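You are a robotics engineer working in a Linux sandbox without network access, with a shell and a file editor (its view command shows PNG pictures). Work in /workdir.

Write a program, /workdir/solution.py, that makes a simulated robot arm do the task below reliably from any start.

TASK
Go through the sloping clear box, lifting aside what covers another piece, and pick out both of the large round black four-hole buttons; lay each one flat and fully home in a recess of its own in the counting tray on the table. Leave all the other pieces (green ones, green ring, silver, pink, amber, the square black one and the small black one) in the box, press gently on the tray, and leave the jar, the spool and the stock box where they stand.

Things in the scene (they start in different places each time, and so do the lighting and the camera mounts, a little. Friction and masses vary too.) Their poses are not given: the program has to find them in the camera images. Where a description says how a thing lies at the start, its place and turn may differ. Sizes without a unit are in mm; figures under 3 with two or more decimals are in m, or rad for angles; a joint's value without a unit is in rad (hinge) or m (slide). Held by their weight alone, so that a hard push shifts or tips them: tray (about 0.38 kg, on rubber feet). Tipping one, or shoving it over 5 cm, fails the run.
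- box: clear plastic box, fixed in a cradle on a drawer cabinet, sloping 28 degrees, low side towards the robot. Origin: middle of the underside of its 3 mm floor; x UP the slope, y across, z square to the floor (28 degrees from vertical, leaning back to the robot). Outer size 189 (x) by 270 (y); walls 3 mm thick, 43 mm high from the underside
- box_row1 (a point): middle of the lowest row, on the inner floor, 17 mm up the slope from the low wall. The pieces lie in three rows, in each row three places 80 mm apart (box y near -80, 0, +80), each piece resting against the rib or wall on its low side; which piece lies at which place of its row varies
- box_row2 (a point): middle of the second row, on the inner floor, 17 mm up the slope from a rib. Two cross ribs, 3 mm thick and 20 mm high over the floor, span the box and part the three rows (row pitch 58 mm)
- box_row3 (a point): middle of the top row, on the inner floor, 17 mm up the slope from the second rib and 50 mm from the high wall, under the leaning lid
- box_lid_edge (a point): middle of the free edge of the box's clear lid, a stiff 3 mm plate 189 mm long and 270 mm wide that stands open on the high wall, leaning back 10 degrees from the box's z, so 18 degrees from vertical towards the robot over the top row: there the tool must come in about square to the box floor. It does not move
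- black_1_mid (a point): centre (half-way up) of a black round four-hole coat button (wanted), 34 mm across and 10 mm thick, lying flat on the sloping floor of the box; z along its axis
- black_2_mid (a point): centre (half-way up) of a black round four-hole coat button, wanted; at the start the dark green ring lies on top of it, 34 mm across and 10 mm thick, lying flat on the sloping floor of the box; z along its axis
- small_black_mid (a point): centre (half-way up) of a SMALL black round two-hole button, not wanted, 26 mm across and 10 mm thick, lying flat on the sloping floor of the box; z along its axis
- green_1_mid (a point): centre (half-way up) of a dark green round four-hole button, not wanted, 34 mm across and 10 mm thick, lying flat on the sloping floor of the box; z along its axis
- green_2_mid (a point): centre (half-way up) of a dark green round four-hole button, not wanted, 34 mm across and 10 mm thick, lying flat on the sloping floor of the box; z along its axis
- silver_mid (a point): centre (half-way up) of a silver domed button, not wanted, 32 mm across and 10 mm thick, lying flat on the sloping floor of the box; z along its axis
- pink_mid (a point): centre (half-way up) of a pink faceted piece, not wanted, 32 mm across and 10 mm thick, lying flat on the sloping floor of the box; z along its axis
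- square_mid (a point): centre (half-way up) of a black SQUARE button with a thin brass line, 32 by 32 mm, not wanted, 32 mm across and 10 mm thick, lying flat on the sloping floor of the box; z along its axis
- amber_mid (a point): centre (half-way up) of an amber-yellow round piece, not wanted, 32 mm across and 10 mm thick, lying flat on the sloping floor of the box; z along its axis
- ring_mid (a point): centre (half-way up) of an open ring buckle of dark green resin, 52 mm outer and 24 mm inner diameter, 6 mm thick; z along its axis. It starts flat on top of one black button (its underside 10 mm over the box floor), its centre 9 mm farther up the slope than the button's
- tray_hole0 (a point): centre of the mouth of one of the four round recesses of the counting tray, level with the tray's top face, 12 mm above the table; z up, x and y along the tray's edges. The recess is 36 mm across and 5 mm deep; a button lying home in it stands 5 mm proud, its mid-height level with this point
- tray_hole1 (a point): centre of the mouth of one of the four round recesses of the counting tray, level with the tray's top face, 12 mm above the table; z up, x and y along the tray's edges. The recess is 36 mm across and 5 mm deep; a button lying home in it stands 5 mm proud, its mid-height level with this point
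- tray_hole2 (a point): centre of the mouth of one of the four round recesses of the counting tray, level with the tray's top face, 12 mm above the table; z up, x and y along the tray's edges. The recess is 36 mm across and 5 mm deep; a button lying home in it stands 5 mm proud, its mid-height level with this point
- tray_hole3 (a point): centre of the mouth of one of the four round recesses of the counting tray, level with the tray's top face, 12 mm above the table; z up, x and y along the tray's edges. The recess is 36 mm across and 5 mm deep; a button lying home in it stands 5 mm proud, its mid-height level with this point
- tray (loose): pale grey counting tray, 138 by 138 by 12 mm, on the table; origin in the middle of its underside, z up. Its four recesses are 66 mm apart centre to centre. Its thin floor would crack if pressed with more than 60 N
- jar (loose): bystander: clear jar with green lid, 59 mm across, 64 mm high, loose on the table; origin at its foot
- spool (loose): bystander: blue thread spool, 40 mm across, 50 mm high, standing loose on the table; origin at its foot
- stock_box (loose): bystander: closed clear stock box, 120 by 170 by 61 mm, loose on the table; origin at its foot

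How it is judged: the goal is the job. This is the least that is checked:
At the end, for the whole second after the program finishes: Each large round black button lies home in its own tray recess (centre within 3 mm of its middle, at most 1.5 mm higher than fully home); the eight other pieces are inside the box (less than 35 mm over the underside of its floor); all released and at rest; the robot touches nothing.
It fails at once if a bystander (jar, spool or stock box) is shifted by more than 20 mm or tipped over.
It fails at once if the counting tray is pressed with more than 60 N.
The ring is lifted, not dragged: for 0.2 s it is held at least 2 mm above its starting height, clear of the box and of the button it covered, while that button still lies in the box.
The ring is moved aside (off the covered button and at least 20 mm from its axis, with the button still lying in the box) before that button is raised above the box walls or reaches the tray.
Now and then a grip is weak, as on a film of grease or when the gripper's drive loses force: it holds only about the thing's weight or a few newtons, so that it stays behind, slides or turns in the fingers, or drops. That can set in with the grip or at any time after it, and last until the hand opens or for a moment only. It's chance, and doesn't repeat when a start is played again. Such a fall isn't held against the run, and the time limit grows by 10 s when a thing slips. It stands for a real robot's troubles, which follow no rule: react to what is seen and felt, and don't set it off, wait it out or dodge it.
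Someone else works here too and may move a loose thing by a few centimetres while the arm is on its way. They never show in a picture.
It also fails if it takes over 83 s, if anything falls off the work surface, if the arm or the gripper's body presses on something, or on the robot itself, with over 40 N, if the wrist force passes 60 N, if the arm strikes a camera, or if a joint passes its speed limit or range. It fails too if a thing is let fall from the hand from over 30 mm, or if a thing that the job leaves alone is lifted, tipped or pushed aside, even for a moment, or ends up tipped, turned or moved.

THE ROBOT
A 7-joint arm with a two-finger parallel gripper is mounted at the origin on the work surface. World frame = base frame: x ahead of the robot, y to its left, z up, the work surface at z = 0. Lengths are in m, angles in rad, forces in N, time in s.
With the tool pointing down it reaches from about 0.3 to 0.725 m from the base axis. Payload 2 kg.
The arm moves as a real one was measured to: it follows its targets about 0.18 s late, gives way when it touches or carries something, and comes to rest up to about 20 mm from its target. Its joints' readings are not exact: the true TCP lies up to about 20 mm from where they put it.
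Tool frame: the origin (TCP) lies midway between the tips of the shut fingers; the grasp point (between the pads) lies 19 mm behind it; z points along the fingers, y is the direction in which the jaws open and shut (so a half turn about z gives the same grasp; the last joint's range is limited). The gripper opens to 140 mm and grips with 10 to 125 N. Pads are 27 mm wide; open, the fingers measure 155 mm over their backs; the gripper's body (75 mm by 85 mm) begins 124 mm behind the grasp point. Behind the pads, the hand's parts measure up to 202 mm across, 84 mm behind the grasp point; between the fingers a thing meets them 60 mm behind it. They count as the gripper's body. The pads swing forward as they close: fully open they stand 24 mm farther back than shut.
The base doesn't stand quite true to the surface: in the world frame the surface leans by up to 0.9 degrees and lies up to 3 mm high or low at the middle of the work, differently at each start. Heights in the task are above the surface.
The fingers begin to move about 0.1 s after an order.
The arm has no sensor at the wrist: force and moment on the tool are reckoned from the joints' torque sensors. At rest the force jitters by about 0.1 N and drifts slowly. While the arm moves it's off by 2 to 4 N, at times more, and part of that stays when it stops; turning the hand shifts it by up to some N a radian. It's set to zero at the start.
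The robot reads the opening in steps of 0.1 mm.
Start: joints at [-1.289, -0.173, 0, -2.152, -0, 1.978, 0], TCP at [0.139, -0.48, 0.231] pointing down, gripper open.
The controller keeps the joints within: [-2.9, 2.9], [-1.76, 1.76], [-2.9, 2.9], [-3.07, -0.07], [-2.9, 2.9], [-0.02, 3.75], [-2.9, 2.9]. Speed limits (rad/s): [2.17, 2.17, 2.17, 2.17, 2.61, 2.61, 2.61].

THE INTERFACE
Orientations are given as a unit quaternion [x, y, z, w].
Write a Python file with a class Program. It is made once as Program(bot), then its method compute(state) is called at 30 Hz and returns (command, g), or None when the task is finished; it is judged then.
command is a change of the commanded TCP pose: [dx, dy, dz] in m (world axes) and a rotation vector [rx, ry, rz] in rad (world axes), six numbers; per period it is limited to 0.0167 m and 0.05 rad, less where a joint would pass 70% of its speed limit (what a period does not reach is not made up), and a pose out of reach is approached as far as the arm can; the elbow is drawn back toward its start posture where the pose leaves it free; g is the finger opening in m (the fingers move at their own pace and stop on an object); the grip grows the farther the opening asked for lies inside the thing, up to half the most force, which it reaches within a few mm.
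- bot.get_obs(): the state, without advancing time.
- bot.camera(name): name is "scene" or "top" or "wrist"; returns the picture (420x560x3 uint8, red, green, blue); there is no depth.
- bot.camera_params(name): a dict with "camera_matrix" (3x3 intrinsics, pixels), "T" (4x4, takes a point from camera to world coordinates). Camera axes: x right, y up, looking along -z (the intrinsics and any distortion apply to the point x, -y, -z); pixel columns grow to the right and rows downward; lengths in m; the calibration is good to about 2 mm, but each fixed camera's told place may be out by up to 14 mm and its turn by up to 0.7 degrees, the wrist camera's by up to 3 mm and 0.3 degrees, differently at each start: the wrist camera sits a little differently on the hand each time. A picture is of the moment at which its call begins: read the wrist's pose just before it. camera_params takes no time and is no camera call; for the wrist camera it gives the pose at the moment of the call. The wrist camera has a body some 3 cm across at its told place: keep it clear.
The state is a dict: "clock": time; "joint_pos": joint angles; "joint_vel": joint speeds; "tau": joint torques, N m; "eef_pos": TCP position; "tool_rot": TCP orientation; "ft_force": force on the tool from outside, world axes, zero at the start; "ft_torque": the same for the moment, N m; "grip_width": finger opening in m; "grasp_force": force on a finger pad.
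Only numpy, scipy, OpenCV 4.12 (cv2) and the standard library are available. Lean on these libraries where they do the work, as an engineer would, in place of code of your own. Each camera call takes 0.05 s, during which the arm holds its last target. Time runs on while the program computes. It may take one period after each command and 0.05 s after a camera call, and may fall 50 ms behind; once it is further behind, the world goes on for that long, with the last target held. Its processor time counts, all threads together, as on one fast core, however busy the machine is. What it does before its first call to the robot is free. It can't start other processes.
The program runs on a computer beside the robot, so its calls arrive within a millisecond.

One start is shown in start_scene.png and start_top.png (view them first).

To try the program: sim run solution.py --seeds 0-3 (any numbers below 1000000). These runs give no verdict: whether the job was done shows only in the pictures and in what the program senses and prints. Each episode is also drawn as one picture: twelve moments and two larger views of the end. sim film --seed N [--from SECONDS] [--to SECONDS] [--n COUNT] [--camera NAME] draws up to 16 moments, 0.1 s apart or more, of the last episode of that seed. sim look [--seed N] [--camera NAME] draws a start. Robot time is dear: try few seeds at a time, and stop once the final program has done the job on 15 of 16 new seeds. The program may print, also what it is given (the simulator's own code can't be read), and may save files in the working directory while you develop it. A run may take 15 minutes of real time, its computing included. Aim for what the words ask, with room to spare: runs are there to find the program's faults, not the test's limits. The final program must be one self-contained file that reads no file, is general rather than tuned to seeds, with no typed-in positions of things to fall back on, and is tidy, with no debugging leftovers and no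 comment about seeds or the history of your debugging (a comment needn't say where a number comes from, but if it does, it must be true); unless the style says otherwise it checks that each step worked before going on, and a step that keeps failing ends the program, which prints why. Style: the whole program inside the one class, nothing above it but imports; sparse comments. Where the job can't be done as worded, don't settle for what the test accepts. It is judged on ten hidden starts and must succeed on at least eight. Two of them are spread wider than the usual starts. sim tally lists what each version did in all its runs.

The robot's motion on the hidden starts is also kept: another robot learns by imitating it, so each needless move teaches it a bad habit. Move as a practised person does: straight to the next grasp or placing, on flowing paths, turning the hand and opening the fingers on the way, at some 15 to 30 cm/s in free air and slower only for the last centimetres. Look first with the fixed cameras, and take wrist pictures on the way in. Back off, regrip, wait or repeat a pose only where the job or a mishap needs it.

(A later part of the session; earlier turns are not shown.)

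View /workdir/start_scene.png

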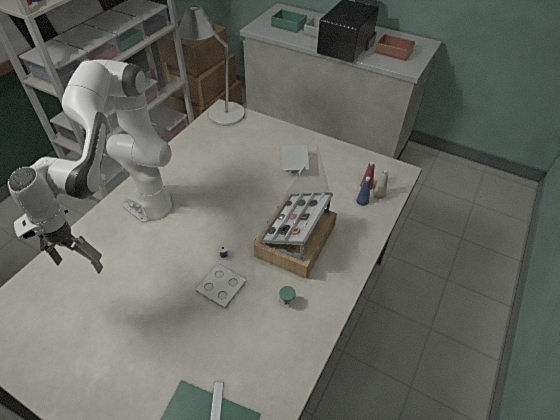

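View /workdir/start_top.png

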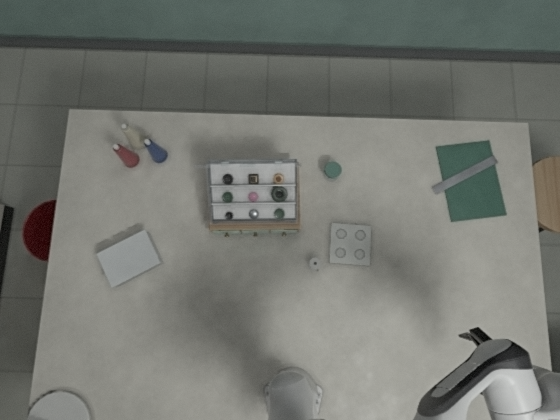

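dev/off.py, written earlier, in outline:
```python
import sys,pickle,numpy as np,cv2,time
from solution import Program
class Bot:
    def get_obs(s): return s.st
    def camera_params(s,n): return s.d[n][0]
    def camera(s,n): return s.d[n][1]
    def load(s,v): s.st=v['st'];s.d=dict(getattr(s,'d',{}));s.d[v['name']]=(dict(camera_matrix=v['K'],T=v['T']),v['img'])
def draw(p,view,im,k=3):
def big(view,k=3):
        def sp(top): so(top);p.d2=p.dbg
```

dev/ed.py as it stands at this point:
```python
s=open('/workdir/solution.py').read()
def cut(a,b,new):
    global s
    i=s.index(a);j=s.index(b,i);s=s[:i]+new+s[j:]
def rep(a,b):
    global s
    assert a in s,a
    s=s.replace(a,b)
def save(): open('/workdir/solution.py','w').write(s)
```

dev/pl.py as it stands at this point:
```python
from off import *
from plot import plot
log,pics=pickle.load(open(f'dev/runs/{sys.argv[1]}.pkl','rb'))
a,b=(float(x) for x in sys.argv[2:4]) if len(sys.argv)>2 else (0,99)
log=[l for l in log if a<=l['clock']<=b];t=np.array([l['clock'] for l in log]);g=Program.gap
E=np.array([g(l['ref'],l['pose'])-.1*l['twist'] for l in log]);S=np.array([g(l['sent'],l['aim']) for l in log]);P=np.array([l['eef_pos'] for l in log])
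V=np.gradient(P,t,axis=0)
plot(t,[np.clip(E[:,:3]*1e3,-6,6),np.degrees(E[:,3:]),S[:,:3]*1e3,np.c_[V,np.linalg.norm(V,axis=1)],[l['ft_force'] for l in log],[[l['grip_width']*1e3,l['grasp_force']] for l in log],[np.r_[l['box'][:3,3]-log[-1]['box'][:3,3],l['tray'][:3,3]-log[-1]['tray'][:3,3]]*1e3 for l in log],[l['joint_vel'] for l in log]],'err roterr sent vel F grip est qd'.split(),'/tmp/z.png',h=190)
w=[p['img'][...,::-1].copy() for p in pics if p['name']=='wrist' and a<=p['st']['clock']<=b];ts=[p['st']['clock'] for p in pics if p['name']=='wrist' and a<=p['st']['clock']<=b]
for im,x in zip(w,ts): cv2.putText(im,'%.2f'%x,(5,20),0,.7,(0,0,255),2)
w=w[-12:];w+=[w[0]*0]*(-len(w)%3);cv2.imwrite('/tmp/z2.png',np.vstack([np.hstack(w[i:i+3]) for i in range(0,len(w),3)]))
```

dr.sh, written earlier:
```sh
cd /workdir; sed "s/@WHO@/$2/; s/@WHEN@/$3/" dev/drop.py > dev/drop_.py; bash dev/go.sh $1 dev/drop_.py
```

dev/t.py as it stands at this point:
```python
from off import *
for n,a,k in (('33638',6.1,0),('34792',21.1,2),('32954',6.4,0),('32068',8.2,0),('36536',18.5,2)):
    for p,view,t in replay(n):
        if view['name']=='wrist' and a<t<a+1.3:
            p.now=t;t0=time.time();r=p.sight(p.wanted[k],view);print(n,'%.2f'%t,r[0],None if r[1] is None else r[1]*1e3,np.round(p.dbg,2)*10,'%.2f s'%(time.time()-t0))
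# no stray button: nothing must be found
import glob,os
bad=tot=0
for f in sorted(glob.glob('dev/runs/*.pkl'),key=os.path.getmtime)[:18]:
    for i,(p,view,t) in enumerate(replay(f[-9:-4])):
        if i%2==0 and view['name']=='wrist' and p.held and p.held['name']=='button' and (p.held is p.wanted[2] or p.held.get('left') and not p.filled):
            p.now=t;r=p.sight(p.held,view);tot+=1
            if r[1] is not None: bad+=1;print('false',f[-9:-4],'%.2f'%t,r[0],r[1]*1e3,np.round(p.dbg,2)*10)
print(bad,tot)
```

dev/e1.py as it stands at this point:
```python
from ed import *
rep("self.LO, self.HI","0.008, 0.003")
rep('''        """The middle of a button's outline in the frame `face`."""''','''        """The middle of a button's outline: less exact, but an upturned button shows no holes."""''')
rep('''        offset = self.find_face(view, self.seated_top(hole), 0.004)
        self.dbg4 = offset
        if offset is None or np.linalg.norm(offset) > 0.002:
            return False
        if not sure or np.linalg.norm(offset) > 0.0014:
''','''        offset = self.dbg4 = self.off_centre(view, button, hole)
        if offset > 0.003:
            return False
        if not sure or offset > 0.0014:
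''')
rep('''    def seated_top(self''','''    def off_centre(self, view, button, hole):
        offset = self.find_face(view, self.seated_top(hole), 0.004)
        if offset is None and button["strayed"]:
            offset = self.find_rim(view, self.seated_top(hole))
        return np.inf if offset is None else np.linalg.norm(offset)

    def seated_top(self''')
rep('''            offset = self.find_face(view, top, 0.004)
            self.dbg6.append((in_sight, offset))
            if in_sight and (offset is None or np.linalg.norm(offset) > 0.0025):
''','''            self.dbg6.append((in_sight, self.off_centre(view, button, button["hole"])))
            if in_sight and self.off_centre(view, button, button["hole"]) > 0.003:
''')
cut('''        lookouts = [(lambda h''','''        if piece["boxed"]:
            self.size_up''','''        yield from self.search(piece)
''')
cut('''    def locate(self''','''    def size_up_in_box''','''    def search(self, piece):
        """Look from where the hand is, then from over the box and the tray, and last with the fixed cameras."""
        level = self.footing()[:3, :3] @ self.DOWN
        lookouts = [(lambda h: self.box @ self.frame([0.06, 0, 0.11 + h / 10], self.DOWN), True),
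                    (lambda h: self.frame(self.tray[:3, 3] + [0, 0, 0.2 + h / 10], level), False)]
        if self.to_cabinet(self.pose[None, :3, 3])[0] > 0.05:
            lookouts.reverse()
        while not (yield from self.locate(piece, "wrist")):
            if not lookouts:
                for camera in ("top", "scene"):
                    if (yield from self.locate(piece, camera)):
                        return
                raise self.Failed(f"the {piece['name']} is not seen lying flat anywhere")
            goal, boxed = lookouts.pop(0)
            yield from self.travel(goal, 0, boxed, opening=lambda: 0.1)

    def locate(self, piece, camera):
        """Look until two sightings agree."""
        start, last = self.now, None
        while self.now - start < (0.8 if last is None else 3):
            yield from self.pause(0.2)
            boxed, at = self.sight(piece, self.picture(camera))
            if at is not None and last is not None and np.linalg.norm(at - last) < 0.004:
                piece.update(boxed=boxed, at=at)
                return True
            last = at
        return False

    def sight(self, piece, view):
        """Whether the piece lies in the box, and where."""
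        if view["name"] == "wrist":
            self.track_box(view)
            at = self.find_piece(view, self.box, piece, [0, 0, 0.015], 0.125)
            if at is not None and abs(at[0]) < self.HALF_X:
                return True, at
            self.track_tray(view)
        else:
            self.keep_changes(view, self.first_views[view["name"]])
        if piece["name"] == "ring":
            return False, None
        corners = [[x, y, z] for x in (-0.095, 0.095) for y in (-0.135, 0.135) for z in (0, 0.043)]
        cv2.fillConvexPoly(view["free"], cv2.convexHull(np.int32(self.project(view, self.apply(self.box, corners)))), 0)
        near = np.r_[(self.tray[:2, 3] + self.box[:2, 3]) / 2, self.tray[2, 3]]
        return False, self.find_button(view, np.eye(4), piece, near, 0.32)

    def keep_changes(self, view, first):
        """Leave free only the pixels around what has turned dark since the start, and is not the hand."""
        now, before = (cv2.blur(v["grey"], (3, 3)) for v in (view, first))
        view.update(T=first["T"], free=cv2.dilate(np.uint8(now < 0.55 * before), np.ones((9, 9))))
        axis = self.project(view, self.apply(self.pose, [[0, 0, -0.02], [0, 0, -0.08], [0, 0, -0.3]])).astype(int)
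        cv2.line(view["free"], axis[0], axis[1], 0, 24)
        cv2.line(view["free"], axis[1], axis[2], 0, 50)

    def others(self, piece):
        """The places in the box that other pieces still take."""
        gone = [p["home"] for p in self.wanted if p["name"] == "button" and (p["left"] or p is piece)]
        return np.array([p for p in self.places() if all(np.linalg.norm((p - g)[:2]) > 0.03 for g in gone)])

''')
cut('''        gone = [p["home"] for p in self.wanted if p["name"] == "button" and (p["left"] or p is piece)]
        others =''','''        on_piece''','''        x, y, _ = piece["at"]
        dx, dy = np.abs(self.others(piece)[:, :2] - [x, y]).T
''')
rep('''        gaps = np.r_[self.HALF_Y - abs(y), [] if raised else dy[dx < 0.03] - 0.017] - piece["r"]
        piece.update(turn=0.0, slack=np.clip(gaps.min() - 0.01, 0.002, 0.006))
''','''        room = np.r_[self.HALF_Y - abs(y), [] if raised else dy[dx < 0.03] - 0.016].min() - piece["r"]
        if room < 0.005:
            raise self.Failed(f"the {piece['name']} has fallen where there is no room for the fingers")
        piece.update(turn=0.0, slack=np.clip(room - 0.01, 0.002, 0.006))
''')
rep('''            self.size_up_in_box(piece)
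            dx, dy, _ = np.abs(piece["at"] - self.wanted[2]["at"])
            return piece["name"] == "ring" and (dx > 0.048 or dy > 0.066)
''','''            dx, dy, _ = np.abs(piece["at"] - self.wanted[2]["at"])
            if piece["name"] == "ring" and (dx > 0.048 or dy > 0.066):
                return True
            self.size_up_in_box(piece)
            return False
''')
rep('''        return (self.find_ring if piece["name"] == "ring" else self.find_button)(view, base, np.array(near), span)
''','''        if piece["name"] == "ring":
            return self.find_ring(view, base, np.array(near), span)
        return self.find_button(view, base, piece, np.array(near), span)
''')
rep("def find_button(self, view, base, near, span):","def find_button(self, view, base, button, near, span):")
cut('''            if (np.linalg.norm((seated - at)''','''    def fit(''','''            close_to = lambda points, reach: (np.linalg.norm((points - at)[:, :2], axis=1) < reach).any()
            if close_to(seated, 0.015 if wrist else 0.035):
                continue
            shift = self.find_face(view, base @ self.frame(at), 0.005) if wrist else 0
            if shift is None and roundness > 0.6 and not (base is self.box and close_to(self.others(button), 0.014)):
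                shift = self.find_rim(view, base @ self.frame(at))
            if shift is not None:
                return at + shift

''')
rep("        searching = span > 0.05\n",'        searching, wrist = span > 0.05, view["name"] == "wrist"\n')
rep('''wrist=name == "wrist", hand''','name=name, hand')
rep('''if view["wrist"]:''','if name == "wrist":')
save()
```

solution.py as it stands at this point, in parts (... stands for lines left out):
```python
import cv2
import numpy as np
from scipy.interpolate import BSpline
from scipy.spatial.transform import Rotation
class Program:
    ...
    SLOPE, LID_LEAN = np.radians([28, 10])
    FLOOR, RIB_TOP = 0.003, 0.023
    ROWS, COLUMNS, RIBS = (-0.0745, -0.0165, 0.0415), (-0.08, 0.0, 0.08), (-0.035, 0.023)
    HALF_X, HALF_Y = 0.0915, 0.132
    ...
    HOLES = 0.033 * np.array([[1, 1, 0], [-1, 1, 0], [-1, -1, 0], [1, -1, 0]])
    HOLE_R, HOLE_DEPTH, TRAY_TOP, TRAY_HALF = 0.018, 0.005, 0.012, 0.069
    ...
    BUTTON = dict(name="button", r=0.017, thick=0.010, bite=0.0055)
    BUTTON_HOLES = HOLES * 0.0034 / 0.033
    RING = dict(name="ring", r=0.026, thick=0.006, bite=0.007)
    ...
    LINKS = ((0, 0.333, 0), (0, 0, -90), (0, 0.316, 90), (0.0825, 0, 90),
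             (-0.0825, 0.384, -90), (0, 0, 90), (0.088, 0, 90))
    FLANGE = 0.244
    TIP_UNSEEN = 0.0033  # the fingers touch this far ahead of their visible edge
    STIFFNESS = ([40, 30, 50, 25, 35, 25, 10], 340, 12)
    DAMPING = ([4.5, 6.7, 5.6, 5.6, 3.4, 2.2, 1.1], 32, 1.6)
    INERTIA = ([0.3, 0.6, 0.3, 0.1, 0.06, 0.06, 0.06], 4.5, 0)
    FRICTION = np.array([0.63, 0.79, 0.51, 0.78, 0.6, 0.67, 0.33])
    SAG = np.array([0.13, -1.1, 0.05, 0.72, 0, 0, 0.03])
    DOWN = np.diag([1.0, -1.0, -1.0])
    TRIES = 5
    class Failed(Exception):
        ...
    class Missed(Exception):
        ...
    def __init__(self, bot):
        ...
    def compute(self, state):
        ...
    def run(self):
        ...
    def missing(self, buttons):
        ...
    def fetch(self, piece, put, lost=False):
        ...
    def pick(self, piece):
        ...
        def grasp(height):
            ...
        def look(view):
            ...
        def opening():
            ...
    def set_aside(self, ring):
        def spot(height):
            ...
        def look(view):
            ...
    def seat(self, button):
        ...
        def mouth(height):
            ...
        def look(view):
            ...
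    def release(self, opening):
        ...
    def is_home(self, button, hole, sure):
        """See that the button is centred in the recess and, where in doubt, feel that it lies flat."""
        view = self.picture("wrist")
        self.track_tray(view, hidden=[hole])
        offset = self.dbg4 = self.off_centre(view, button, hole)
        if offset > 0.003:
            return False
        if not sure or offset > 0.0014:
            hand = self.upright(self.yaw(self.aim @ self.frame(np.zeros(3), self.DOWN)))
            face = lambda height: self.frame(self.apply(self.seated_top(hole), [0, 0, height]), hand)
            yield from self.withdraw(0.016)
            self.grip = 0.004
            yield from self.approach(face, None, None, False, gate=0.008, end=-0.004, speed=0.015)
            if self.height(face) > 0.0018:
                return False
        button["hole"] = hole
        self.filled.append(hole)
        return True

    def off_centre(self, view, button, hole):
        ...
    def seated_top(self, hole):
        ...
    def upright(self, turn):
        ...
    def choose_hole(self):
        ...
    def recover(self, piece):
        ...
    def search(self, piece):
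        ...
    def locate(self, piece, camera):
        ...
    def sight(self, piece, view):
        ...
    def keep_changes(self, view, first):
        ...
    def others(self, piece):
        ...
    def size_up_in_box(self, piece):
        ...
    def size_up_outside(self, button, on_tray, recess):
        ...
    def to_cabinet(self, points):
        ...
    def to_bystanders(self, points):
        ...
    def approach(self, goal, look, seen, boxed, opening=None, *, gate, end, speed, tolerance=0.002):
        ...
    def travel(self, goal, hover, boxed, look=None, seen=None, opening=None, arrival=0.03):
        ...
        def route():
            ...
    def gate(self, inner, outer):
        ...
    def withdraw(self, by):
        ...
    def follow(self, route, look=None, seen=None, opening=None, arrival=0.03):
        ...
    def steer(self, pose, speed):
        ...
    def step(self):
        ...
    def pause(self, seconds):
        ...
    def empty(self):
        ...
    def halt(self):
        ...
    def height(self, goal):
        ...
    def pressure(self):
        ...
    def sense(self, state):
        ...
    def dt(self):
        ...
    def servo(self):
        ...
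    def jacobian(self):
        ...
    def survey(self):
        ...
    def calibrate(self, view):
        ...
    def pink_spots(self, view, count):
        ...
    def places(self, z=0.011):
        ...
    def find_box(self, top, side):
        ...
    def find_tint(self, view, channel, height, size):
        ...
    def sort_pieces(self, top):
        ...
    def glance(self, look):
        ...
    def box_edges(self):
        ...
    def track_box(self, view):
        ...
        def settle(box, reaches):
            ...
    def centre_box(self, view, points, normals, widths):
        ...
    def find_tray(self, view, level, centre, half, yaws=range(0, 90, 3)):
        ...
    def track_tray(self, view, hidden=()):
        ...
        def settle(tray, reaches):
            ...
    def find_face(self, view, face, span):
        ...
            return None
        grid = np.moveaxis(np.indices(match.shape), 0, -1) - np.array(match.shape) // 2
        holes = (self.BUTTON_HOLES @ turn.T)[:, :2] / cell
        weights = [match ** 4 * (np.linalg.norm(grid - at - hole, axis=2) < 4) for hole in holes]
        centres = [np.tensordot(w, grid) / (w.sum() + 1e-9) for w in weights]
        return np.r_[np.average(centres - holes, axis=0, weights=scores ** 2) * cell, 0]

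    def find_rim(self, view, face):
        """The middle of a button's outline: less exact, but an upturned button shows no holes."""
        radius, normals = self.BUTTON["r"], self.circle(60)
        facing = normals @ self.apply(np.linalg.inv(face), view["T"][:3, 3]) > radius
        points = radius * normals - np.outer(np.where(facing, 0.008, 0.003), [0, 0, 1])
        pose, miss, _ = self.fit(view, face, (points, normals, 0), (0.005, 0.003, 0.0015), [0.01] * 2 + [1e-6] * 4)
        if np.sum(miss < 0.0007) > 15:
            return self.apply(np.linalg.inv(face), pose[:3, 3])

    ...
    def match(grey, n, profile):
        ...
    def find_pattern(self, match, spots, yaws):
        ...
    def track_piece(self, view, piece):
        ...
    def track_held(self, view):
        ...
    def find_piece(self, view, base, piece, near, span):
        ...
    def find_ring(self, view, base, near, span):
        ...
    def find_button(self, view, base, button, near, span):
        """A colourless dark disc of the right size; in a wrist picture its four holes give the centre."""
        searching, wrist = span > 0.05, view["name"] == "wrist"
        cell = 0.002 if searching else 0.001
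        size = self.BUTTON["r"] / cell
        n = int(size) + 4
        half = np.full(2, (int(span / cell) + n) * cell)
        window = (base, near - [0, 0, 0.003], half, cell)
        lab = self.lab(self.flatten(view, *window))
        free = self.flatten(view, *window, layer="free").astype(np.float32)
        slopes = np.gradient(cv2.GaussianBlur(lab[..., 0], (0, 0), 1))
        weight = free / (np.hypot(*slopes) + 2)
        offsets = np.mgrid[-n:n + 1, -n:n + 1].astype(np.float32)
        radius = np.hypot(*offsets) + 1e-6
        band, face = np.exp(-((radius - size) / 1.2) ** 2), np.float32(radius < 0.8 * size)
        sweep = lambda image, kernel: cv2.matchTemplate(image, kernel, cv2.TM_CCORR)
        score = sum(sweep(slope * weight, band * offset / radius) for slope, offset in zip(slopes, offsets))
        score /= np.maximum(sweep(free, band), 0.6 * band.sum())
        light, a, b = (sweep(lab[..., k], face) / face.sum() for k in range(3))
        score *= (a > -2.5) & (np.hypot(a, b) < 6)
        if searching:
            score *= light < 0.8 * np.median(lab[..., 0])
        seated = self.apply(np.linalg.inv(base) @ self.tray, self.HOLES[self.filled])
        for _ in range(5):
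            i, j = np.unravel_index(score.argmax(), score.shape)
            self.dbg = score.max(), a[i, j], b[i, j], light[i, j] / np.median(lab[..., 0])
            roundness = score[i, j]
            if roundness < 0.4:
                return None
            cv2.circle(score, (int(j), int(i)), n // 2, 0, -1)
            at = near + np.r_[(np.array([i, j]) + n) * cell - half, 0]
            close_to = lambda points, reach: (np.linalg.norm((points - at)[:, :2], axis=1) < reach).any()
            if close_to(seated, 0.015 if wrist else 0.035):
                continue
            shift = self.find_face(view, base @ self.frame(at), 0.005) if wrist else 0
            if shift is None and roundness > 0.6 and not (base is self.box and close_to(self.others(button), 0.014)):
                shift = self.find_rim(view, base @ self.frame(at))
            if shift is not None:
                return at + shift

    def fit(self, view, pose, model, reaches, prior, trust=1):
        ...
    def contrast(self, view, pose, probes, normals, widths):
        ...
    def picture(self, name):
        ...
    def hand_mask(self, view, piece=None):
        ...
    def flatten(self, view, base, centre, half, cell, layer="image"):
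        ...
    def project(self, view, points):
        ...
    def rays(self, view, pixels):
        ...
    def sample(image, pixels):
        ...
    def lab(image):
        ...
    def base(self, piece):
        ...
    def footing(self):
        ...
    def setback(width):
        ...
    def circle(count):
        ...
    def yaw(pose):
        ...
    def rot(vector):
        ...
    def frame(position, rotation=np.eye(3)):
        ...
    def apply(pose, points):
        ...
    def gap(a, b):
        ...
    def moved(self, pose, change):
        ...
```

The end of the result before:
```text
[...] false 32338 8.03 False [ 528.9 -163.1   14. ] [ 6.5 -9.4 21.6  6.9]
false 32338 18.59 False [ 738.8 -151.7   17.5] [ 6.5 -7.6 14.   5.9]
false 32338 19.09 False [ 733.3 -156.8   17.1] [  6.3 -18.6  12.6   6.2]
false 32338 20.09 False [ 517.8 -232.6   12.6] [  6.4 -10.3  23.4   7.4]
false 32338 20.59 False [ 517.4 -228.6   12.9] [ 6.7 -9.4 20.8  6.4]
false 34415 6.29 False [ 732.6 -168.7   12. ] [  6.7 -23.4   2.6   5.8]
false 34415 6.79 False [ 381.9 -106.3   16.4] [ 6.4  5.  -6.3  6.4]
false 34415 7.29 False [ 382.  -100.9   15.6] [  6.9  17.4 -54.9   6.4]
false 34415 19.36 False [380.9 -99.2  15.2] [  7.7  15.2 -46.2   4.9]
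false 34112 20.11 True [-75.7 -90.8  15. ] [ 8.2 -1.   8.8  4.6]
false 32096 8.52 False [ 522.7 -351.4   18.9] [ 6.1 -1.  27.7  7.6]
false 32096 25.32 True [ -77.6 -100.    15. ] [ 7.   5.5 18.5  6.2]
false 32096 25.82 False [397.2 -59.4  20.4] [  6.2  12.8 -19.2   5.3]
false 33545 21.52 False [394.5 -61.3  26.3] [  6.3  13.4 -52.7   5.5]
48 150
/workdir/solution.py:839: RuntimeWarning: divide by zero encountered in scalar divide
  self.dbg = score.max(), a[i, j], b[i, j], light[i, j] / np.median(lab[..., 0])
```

```bash
cd /workdir && cat > dev/t.py <<'E'
from off import *
import glob,os,warnings;warnings.simplefilter('ignore')
from multiprocessing import Pool
src=open('/workdir/solution.py').read()
src=src.replace("            shift = self.find_face(view, base @ self.frame(at), 0.005) if wrist else 0\n","""            face=self.find_face(view, base @ self.frame(at), 0.005);r=self.find_rim(view, base @ self.frame(at))
            self.c.append((base is self.box,face is not None,base is self.box and close_to(self.others(button),.014),*at*1e3,*self.dbg,*self.rimdbg));continue
""").replace("pose, miss, _ = self.fit(view, face, (points","pose, miss, shown = self.fit(view, face, (points").replace("        if np.sum(miss < 0.0007) > 15:","        self.rimdbg=np.sum(miss<.0008),shown.sum()\n        if np.sum(miss < 0.0007) > 15:").replace("light < 0.8 * np","light < 1.0 * np")
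d={};exec(src,d);P=d['Program']
def one(n):
    out=[]
    for i,(p,view,t) in enumerate(replay(n)):
        if view['name']!='wrist' or np.linalg.norm(p.jacobian()@p.state['joint_vel']*[1,1,1,.25,.25,.25])>.22: continue
        q=P(p.bot);q.__dict__.update(p.__dict__);q.now=t;q.c=[]
        q.sight(p.wanted[2 if p.filled else 0],view);out+=[(int(n),t)+c for c in q.c]
    return out
if __name__=='__main__':
    A=np.array(sum(Pool(8).map(one,[f[-9:-4] for f in glob.glob('dev/runs/*.pkl')]),[]),float);np.save('/tmp/A.npy',A)
E
python3 dev/t.py; cat > dev/t2.py <<'E'
import numpy as np;np.set_printoptions(precision=2,suppress=True,linewidth=200)
A=np.load('/tmp/A.npy');n,t,box,face,oth,x,y,z,rnd,a,b,l,inl,sh=A.T;fr=inl/np.maximum(sh,36)
flip=((n==33638)&(t>6.1)&(abs(y+89)<5)&(abs(x-40)<5))|((n==34792)&(t>21)&(abs(x+74)<6)&(abs(y+35)<9))
print(A[flip][:,[0,1,4,5,6,8,9,10,11,12,13]])
for B in (1,0):
  for nm,m in (('true',face>0),('false',(face==0)&~flip&(oth==0)&(abs(y)<(118 if B else 1e9)))):
    m=m&(box==B);print(B,nm,m.sum(),*[np.percentile(v[m],[2,10,50,90,98]) for v in (rnd,fr,l,b)])
for B,lim in ((1,.9),(0,.5)):
  m=(face==0)&~flip&(oth==0)&(box==B)&(fr>.62)&(rnd>.6)&(l<lim)&(abs(b)<4);print(A[m][:,[0,1,5,6,8,9,10,11,12,13]])
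E
python3 dev/t2.py
```

```text
multiprocessing.pool.RemoteTraceback: 
"""
Traceback (most recent call last):
  File "/workdir/dev/t.py", line 14, in one
    q.sight(p.wanted[2 if p.filled else 0],view);out+=[(int(n),t)+c for c in q.c]
    ~~~~~~~^^^^^^^^^^^^^^^^^^^^^^^^^^^^^^^^^^^^^
  File "<string>", line 307, in sight
  File "<string>", line 801, in find_piece
  File "<string>", line 850, in find_button
  File "<string>", line 330, in others
KeyError: 'left'
"""

The above exception was the direct cause of the following exception:

Traceback (most recent call last):
  File "/workdir/dev/t.py", line 17, in <module>
    A=np.array(sum(Pool(8).map(one,[f[-9:-4] for f in glob.glob('dev/runs/*.pkl')]),[]),float);np.save('/tmp/A.npy',A)
                   ~~~~~~~~~~~^^^^^^^^^^^^^^^^^^^^^^^^^^^^^^^^^^^^^^^^^^^^^^^^^^^^^
KeyError: 'left'
Traceback (most recent call last):
  File "/workdir/dev/t2.py", line 2, in <module>
    A=np.load('/tmp/A.npy');n,t,box,face,oth,x,y,z,rnd,a,b,l,inl,sh=A.T;fr=inl/np.maximum(sh,36)
FileNotFoundError: [Errno 2] No such file or directory: '/tmp/A.npy'
```

```bash
cd /workdir && sed -i "s/        q=P(p.bot)/        if 'left' not in p.wanted[0] or 'home' not in p.wanted[0]: continue\n        q=P(p.bot)/" dev/t.py; python3 dev/t.py; python3 dev/t2.py
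```

```text
[[33638.       6.25     0.      42.     -88.       0.61     0.34     1.02     0.56    23.      30.  ]
 [33638.       6.7      0.      42.     -90.       0.66     0.43     1.03     0.49    25.      33.  ]
 [33638.       7.11     0.      42.     -90.       0.59     0.26     1.12     0.48    22.      31.  ]
 [33638.       7.53     0.      42.     -90.       0.6      0.48     1.08     0.48    22.      32.  ]
 [33638.       7.93     0.      42.     -90.       0.6      0.34     1.08     0.49    23.      32.  ]
 [34792.      21.22     0.     -76.     -36.       0.73     0.07     2.57     0.87    40.      60.  ]
 [34792.      21.62     0.     -76.     -36.       0.7      0.07     2.49     0.91    60.      60.  ]
 [34792.      22.06     0.     -76.     -36.       0.72     0.08     2.51     0.9     57.      60.  ]]
1 true 482 [0.46 0.55 0.83 0.89 0.9 ] [0.31 0.43 0.7  0.9  0.98] [0.35 0.41 0.59 0.79 0.94] [0.66 0.99 1.34 5.55 5.91]
1 false 948 [0.41 0.43 0.48 0.6  0.75] [0.25 0.33 0.43 0.53 0.7 ] [0.34 0.47 0.8  0.97 1.  ] [0.22 1.24 2.45 5.25 5.83]
0 true 31 [0.54 0.72 0.81 0.88 0.91] [0.35 0.5  0.65 0.78 0.86] [0.21 0.26 0.52 0.79 0.96] [0.52 0.73 1.1  2.59 2.68]
0 false 2301 [0.4  0.42 0.49 0.61 0.66] [0.19 0.31 0.44 0.58 0.66] [0.35 0.51 0.69 0.91 0.99] [0.4  1.57 2.97 5.26 5.78]
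[[33545.      17.11   -16.     -80.       0.75     0.43     1.52     0.88    44.      60.  ]
 [33545.      17.19   -16.     -80.       0.75     0.53     1.48     0.88    38.      60.  ]
 [33545.      17.94    52.     -16.       0.72    -1.99     2.63     0.65    23.      33.  ]
 [29633.      15.43   -78.     -94.       0.81    -0.32     1.02     0.56    31.      40.  ]
 [34792.      15.6    -16.       0.       0.89     0.01     2.42     0.77    49.      60.  ]
 [34792.      17.73   -16.       4.       0.8     -0.01     2.39     0.77    46.      60.  ]
 [34792.      18.23   -16.       0.       0.9      0.       1.95     0.55    48.      60.  ]
 [36693.      15.56   -16.      76.       0.82     0.1      3.3      0.79    50.      60.  ]
 [36693.      15.81   -16.      76.       0.7      0.14     3.31     0.83    50.      60.  ]
 [36693.      16.06   -16.      78.       0.67     0.13     3.3      0.9     54.      60.  ]
 [36693.      16.31   -16.      78.       0.64     0.05     3.26     0.83    52.      60.  ]
 [36693.      16.56   -16.      78.       0.64     0.11     3.19     0.86    50.      60.  ]
 [36693.      16.81   -16.      78.       0.62     0.1      3.21     0.85    53.      60.  ]
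 [36693.      17.06   -16.      78.       0.63     0.1      3.25     0.86    52.      60.  ]
 [36693.      17.31   -16.      78.       0.64     0.08     3.28     0.86    53.      60.  ]]
[[36536.       3.86   761.06  -195.82     0.61    -0.07     3.01     0.49    38.      60.  ]
 [36536.       8.34   560.26  -278.82     0.64    -0.22     2.86     0.46    28.      31.  ]]
```

```bash
cd /workdir/dev && cat > e1.py <<'E'
from ed import *
rep('''        if searching:
            score *= light < 0.8 * np.median(lab[..., 0])
''','''        if searching and not boxed:
            score *= light < 0.8 * np.average(lab[..., 0], weights=free + 1e-6)
''')
rep('''searching, wrist = span > 0.05, view["name"] == "wrist"''','''searching, boxed, wrist = span > 0.05, base is self.box, view["name"] == "wrist"''')
rep('''            if shift is None and roundness > 0.6 and not (base is self.box and close_to(self.others(button), 0.014)):
                shift = self.find_rim(view, base @ self.frame(at))
''','''            if shift is None and roundness > 0.62 and not (boxed and close_to(self.others(button), 0.022)):
                shift = self.find_rim(view, base @ self.frame(at), 0.65 if searching else 0.45)
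''')
rep("def find_rim(self, view, face):","def find_rim(self, view, face, share=0.35):")
rep("pose, miss, _ = self.fit(view, face, (points","pose, miss, shown = self.fit(view, face, (points")
rep("if np.sum(miss < 0.0007) > 15:","if np.sum(miss < 0.0008) > share * max(shown.sum(), 36):")
rep("less exact, but an upturned button shows no holes.","less exact, but glare hides the holes and its back has none.")
rep("            self.dbg = score.max(), a[i, j], b[i, j], light[i, j] / np.median(lab[..., 0])\n","")
rep('''        if offset is None and button["strayed"]:
''','''        if offset is None:
''')
rep("def off_centre(self, view, button, hole):","def off_centre(self, view, hole):")
rep("self.off_centre(view, button, ","self.off_centre(view, ")
save()
E
python3 e1.py; cd ..; cat > dev/t.py <<'E'
from off import *
import glob,os
from multiprocessing import Pool
def one(f):
    o=[];tot=0
    for i,(p,view,t) in enumerate(replay(f[-9:-4])):
        if 'home' in p.wanted[0] and 'left' in p.wanted[0] and view['name']=='wrist' and p.held and p.held['name']=='button':
            p.now=t;r=p.sight(p.held,view);tot+=1
            if r[1] is not None: o.append(('false',f[-9:-4],'%.2f'%t,r[0],r[1]*1e3))
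    return o,tot
R=Pool(8).map(one,glob.glob('dev/runs/*.pkl'))
for o,_ in R:
    for x in o: print(*x)
print(sum(t for _,t in R))
E
python3 dev/t.py;  bash dev/dr.sh 25 0 'd>.025'; bash dev/dr.sh 26 2 'd>.015'; bash dev/dr.sh 28 0 'b[1]<-.2'
```

```text
false 34475 8.32 False [373.2 -94.4  23.2]
false 34112 19.36 False [ 779.3 -131.8   22.1]
false 32563 23.67 False [ 741.4 -158.8   14.9]
false 32603 6.33 True [45.9 68.3 15. ]
false 35430 7.66 False [378.8 -77.7  21.1]
false 36693 7.58 False [ 554.1 -410.4   19.5]
false 31614 6.72 True [45.5 73.8 15. ]
false 31614 19.11 True [45.5 84.1 15. ]
false 36536 8.34 False [ 561.5 -279.5   24.6]
false 32274 21.35 False [ 498.4 -285.3   20.9]
false 32274 22.60 False [ 499.3 -283.9   21.1]
false 32274 22.85 False [ 500.3 -285.    21.1]
false 36163 22.98 False [ 700.7 -160.4   20. ]
false 34415 7.29 False [ 437.8 -267.    15.6]
false 32338 6.78 False [ 717.  -122.4   17.8]
false 32338 8.28 False [ 528.1 -162.6   14. ]
false 32338 20.34 False [ 517.5 -230.    12.8]
false 32338 20.59 False [ 517.4 -228.6   12.9]
false 31713 6.89 True [41.6 58.7 15. ]
376
seed 25: ran (32.91 s, 0.44 s of it while the program computed)
  peaks (forces smoothed over 0.04 s; joint_speed as a share of its limit): {'wrist_N': 5.88, 'joint_speed': 0.43}
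  printed:
    4.6 lower 0.9s touched=0 off [ 0.4 -0.6  0.8] at [ 41.4 -76.4  13. ]
    INJECT 5.4 [ 57.6 -76.4  30.6] [166.7 290.5 199.6]
    5.8 s, button: it slipped from the fingers
      6.1 sight wrist True [44.2 65.  15. ]
      6.3 sight wrist False None
      6.6 sight wrist False None
      6.9 sight wrist False None
      8.7 sight wrist True [ 41.  -89.7  15. ]
      8.9 sight wrist True [ 40.9 -89.7  15. ]
    10.9 lower 0.9s touched=0 off [-0.4  1.   0.8] at [ 41.2 -86.6  13. ]
    15.2 lower 1.2s touched=1 off [ 0.   0.1 -5.5] hand [-3.9  0.  -6.5]
    17.7 lower 1.4s touched=1 off [-0.1 -0.  -1.1] at [ 606.1 -348.9   27.6]
      home True {'sure': False} 0.6 [1.7 3.1 1.9 0. ]
    21.2 lower 0.9s touched=0 off [-0.3 -0.1  1.4] at [ -7.5 -80.3  19. ]
    23.9 lower 1.3s touched=0 off [0.1 0.1 0.7] hand [-0.3 -0.2 -9.4]
    26.2 lower 0.9s touched=0 off [-0.5 -0.1  1.2] at [-16.8 -77.1  13. ]
    30.2 lower 1.1s touched=1 off [-0.  -0.  -4.4] hand [-3.3 -0.1 -6.4]
      home True {'sure': True} 0.7 [9.5 8.8 8.9 9.4]
    Both buttons lie in the tray.
    log 33638 [(True, 1.0), (True, 0.7)]
seed 25 drawn, picture: /workdir/pics/film_61_25.png
1 run
seed 26: ran (32.05 s, 0.28 s of it while the program computed)
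  peaks (forces smoothed over 0.04 s; joint_speed as a share of its limit): {'wrist_N': 7.01, 'joint_speed': 0.4}
  printed:
    4.8 lower 1.0s touched=0 off [-0.4 -0.6  1.1] at [ 41.4 -78.3  13. ]
    9.4 lower 1.1s touched=1 off [ 0.3  0.2 -5.1] hand [-3.1 -0.1 -6.2]
      home True {'sure': True} 0.5 [9.5 9.5 9.4 9.3]
    13.6 lower 0.9s touched=0 off [-0.2 -0.2  1.2] at [-7.1  1.  19. ]
    16.2 lower 1.0s touched=0 off [ 0.1 -0.2  1.3] hand [-0.3  0.2 -9.4]
    18.6 lower 0.9s touched=0 off [-0.1 -0.   1.2] at [-16.9   1.6  13. ]
    INJECT 19.3 [-3.3  3.1 20.2] [499.8  13.9 158.9]
    19.8 s, button: it slipped from the fingers
      20.0 sight wrist True [-17.3   4.3  15. ]
      20.3 sight wrist True [-17.2   4.1  15. ]
    22.3 lower 0.9s touched=0 off [-0.1 -0.1  1. ] at [-16.8   4.9  13. ]
    27.1 lower 1.1s touched=1 off [ 0.   0.1 -3.7] hand [-3.6 -0.1 -6.7]
    29.6 lower 1.3s touched=1 off [-0.2 -0.1 -0.2] at [ 477.  -420.5   26.5]
      home True {'sure': False} 0.2 [9.2 9.1 9.3 9.4]
    Both buttons lie in the tray.
    log 34792 [(False, 1.2), (False, 1.3)]
seed 26 drawn, picture: /workdir/pics/film_62_26.png
1 run
seed 28: ran (33.14 s, 0.28 s of it while the program computed)
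  peaks (forces smoothed over 0.04 s; joint_speed as a share of its limit): {'wrist_N': 7.81, 'joint_speed': 0.35}
  printed:
    4.9 lower 0.9s touched=0 off [-0.  -0.4  0.8] at [ 41.6 -74.9  13. ]
    INJECT 6.5 [ -25.6 -202.1   84.6] [173.2  62.9 209.9]
    7.0 s, button: it slipped from the fingers
      7.2 sight wrist False [ 522.1 -114.4   21.6]
      7.5 sight wrist False [ 521.8 -114.9   21.4]
    10.5 lower 1.6s touched=1 off [ 0.3 -0.2 -6.5] at [ 523.7 -110.5   19.4]
    14.8 lower 1.9s touched=1 off [ 0.9  0.4 -4.9] hand [ 0.1  0.  -6.9]
    17.3 lower 1.4s touched=1 off [-0.4  0.1 -1. ] at [ 484.5 -219.8   26.8]
      home True {'sure': False} 0.8 [9.3 9.5 9.4 9.3]
    21.1 lower 0.9s touched=0 off [0.  0.3 1.2] at [-7.3 -1.  19. ]
    23.7 lower 1.0s touched=0 off [0.1 0.5 0.8] hand [-1.1 -0.3 -9.6]
    26.1 lower 0.9s touched=0 off [-0.1 -0.4  0.8] at [-16.6  -0.4  13. ]
    30.4 lower 1.2s touched=1 off [ 0.   0.1 -4.8] hand [-3.6 -0.  -6.7]
      home True {'sure': True} 0.5 [9.4 9.4 9.6 9.5]
    Both buttons lie in the tray.
    log 33138 [(False, 1.1), (True, 0.6)]
seed 28 drawn, picture: /workdir/pics/film_63_28.png
1 run
```

```bash
cd /workdir/dev && cat > e1.py <<'E'
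from ed import *
rep("score *= light < 0.8 * np.average","score *= light < 0.6 * np.average")
rep("if roundness < 0.4:","if roundness < (0.55 if searching and wrist else 0.4):")
rep('''            yield from self.approach(face, None, None, False, gate=0.008, end=-0.004, speed=0.015)
            if self.height(face) > 0.0018:
''','''            touched = yield from self.approach(face, None, None, False, gate=0.008, end=-0.005, speed=0.015)
            if not touched or self.height(face) > 0.0015:
''')
save()
E
python3 e1.py; cd ..; python3 dev/t.py; cat > dev/t2.py <<'E'
from off import *
for n,a,k in (('33638',8.5,0),('34792',19.9,2),('32068',8.2,0),('36536',18.5,2),('33138',7.1,0)):
    for p,view,t in replay(n):
        if view['name']=='wrist' and a<t<a+1.6:
            p.now=t;t0=time.time();r=p.sight(p.wanted[k],view);print(n,'%.2f'%t,r[0],None if r[1] is None else r[1]*1e3)
E
python3 dev/t2.py; python3 dev/pl.py 33138 7 15
```

View /workdir/pics/film_63_28.png

View /tmp/z.png

```text
false 33138 6.93 False [ 523.9 -110.9   22.4]
false 33138 29.67 False [ 445.1 -157.3   21.2]
false 33638 14.21 False [ 593.8 -351.2   22.4]
false 32563 23.67 False [ 741.5 -158.7   14.9]
false 32603 6.33 True [45.9 68.3 15. ]
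false 36536 8.34 False [ 561.5 -279.5   24.6]
false 32274 21.35 False [ 498.4 -285.3   20.9]
false 32274 22.60 False [ 499.3 -283.9   21.1]
false 32274 22.85 False [ 500.3 -285.    21.1]
false 36163 22.98 False [ 700.7 -160.4   20. ]
false 32338 8.28 False [ 528.1 -162.6   14. ]
false 32338 20.34 False [ 517.5 -230.    12.8]
false 32338 20.59 False [ 517.4 -228.6   12.9]
false 31713 6.89 True [41.6 58.7 15. ]
421
33638 8.61 True [ 41.  -89.7  15. ]
33638 8.89 True [ 40.9 -89.7  15. ]
33638 8.97 True [ 41.1 -89.8  15. ]
33638 9.22 True [ 40.6 -89.9  15. ]
33638 9.47 False None
33638 9.72 False None
33638 9.97 True [36.4 71.2 15. ]
34792 19.98 True [-17.4   4.2  15. ]
34792 20.23 True [-17.2   4.1  15. ]
34792 20.31 True [-17.2   3.9  15. ]
34792 20.56 True [-17.2   3.2  15. ]
34792 20.81 True [-17.    3.8  15. ]
34792 21.06 True [-17.3   4.   15. ]
34792 21.31 True [-17.3   4.5  15. ]
32068 8.34 False [ 587.1 -359.2   17. ]
32068 8.61 False [ 587.  -359.1   17. ]
32068 8.66 False [ 587.  -359.1   16.9]
36536 18.68 True [-17.  -82.8  15. ]
36536 18.96 True [-17.1 -82.5  15. ]
36536 19.04 True [-17.1 -82.5  15. ]
36536 19.29 True [-17.1 -82.7  15. ]
36536 19.54 True [-17.  -82.1  15. ]
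36536 19.79 True [-17.3 -81.9  15. ]
36536 20.04 True [-17.  -78.3  15. ]
33138 7.18 False [ 522.1 -114.4   21.6]
33138 7.43 False [ 521.8 -114.9   21.4]
33138 7.52 False [ 521.8 -114.7   21.2]
33138 7.77 False [ 521.9 -114.6   21.3]
33138 8.02 False None
33138 8.27 False [ 523.2 -112.3   21.5]
33138 8.52 False [ 523.3 -111.3   21.3]
```

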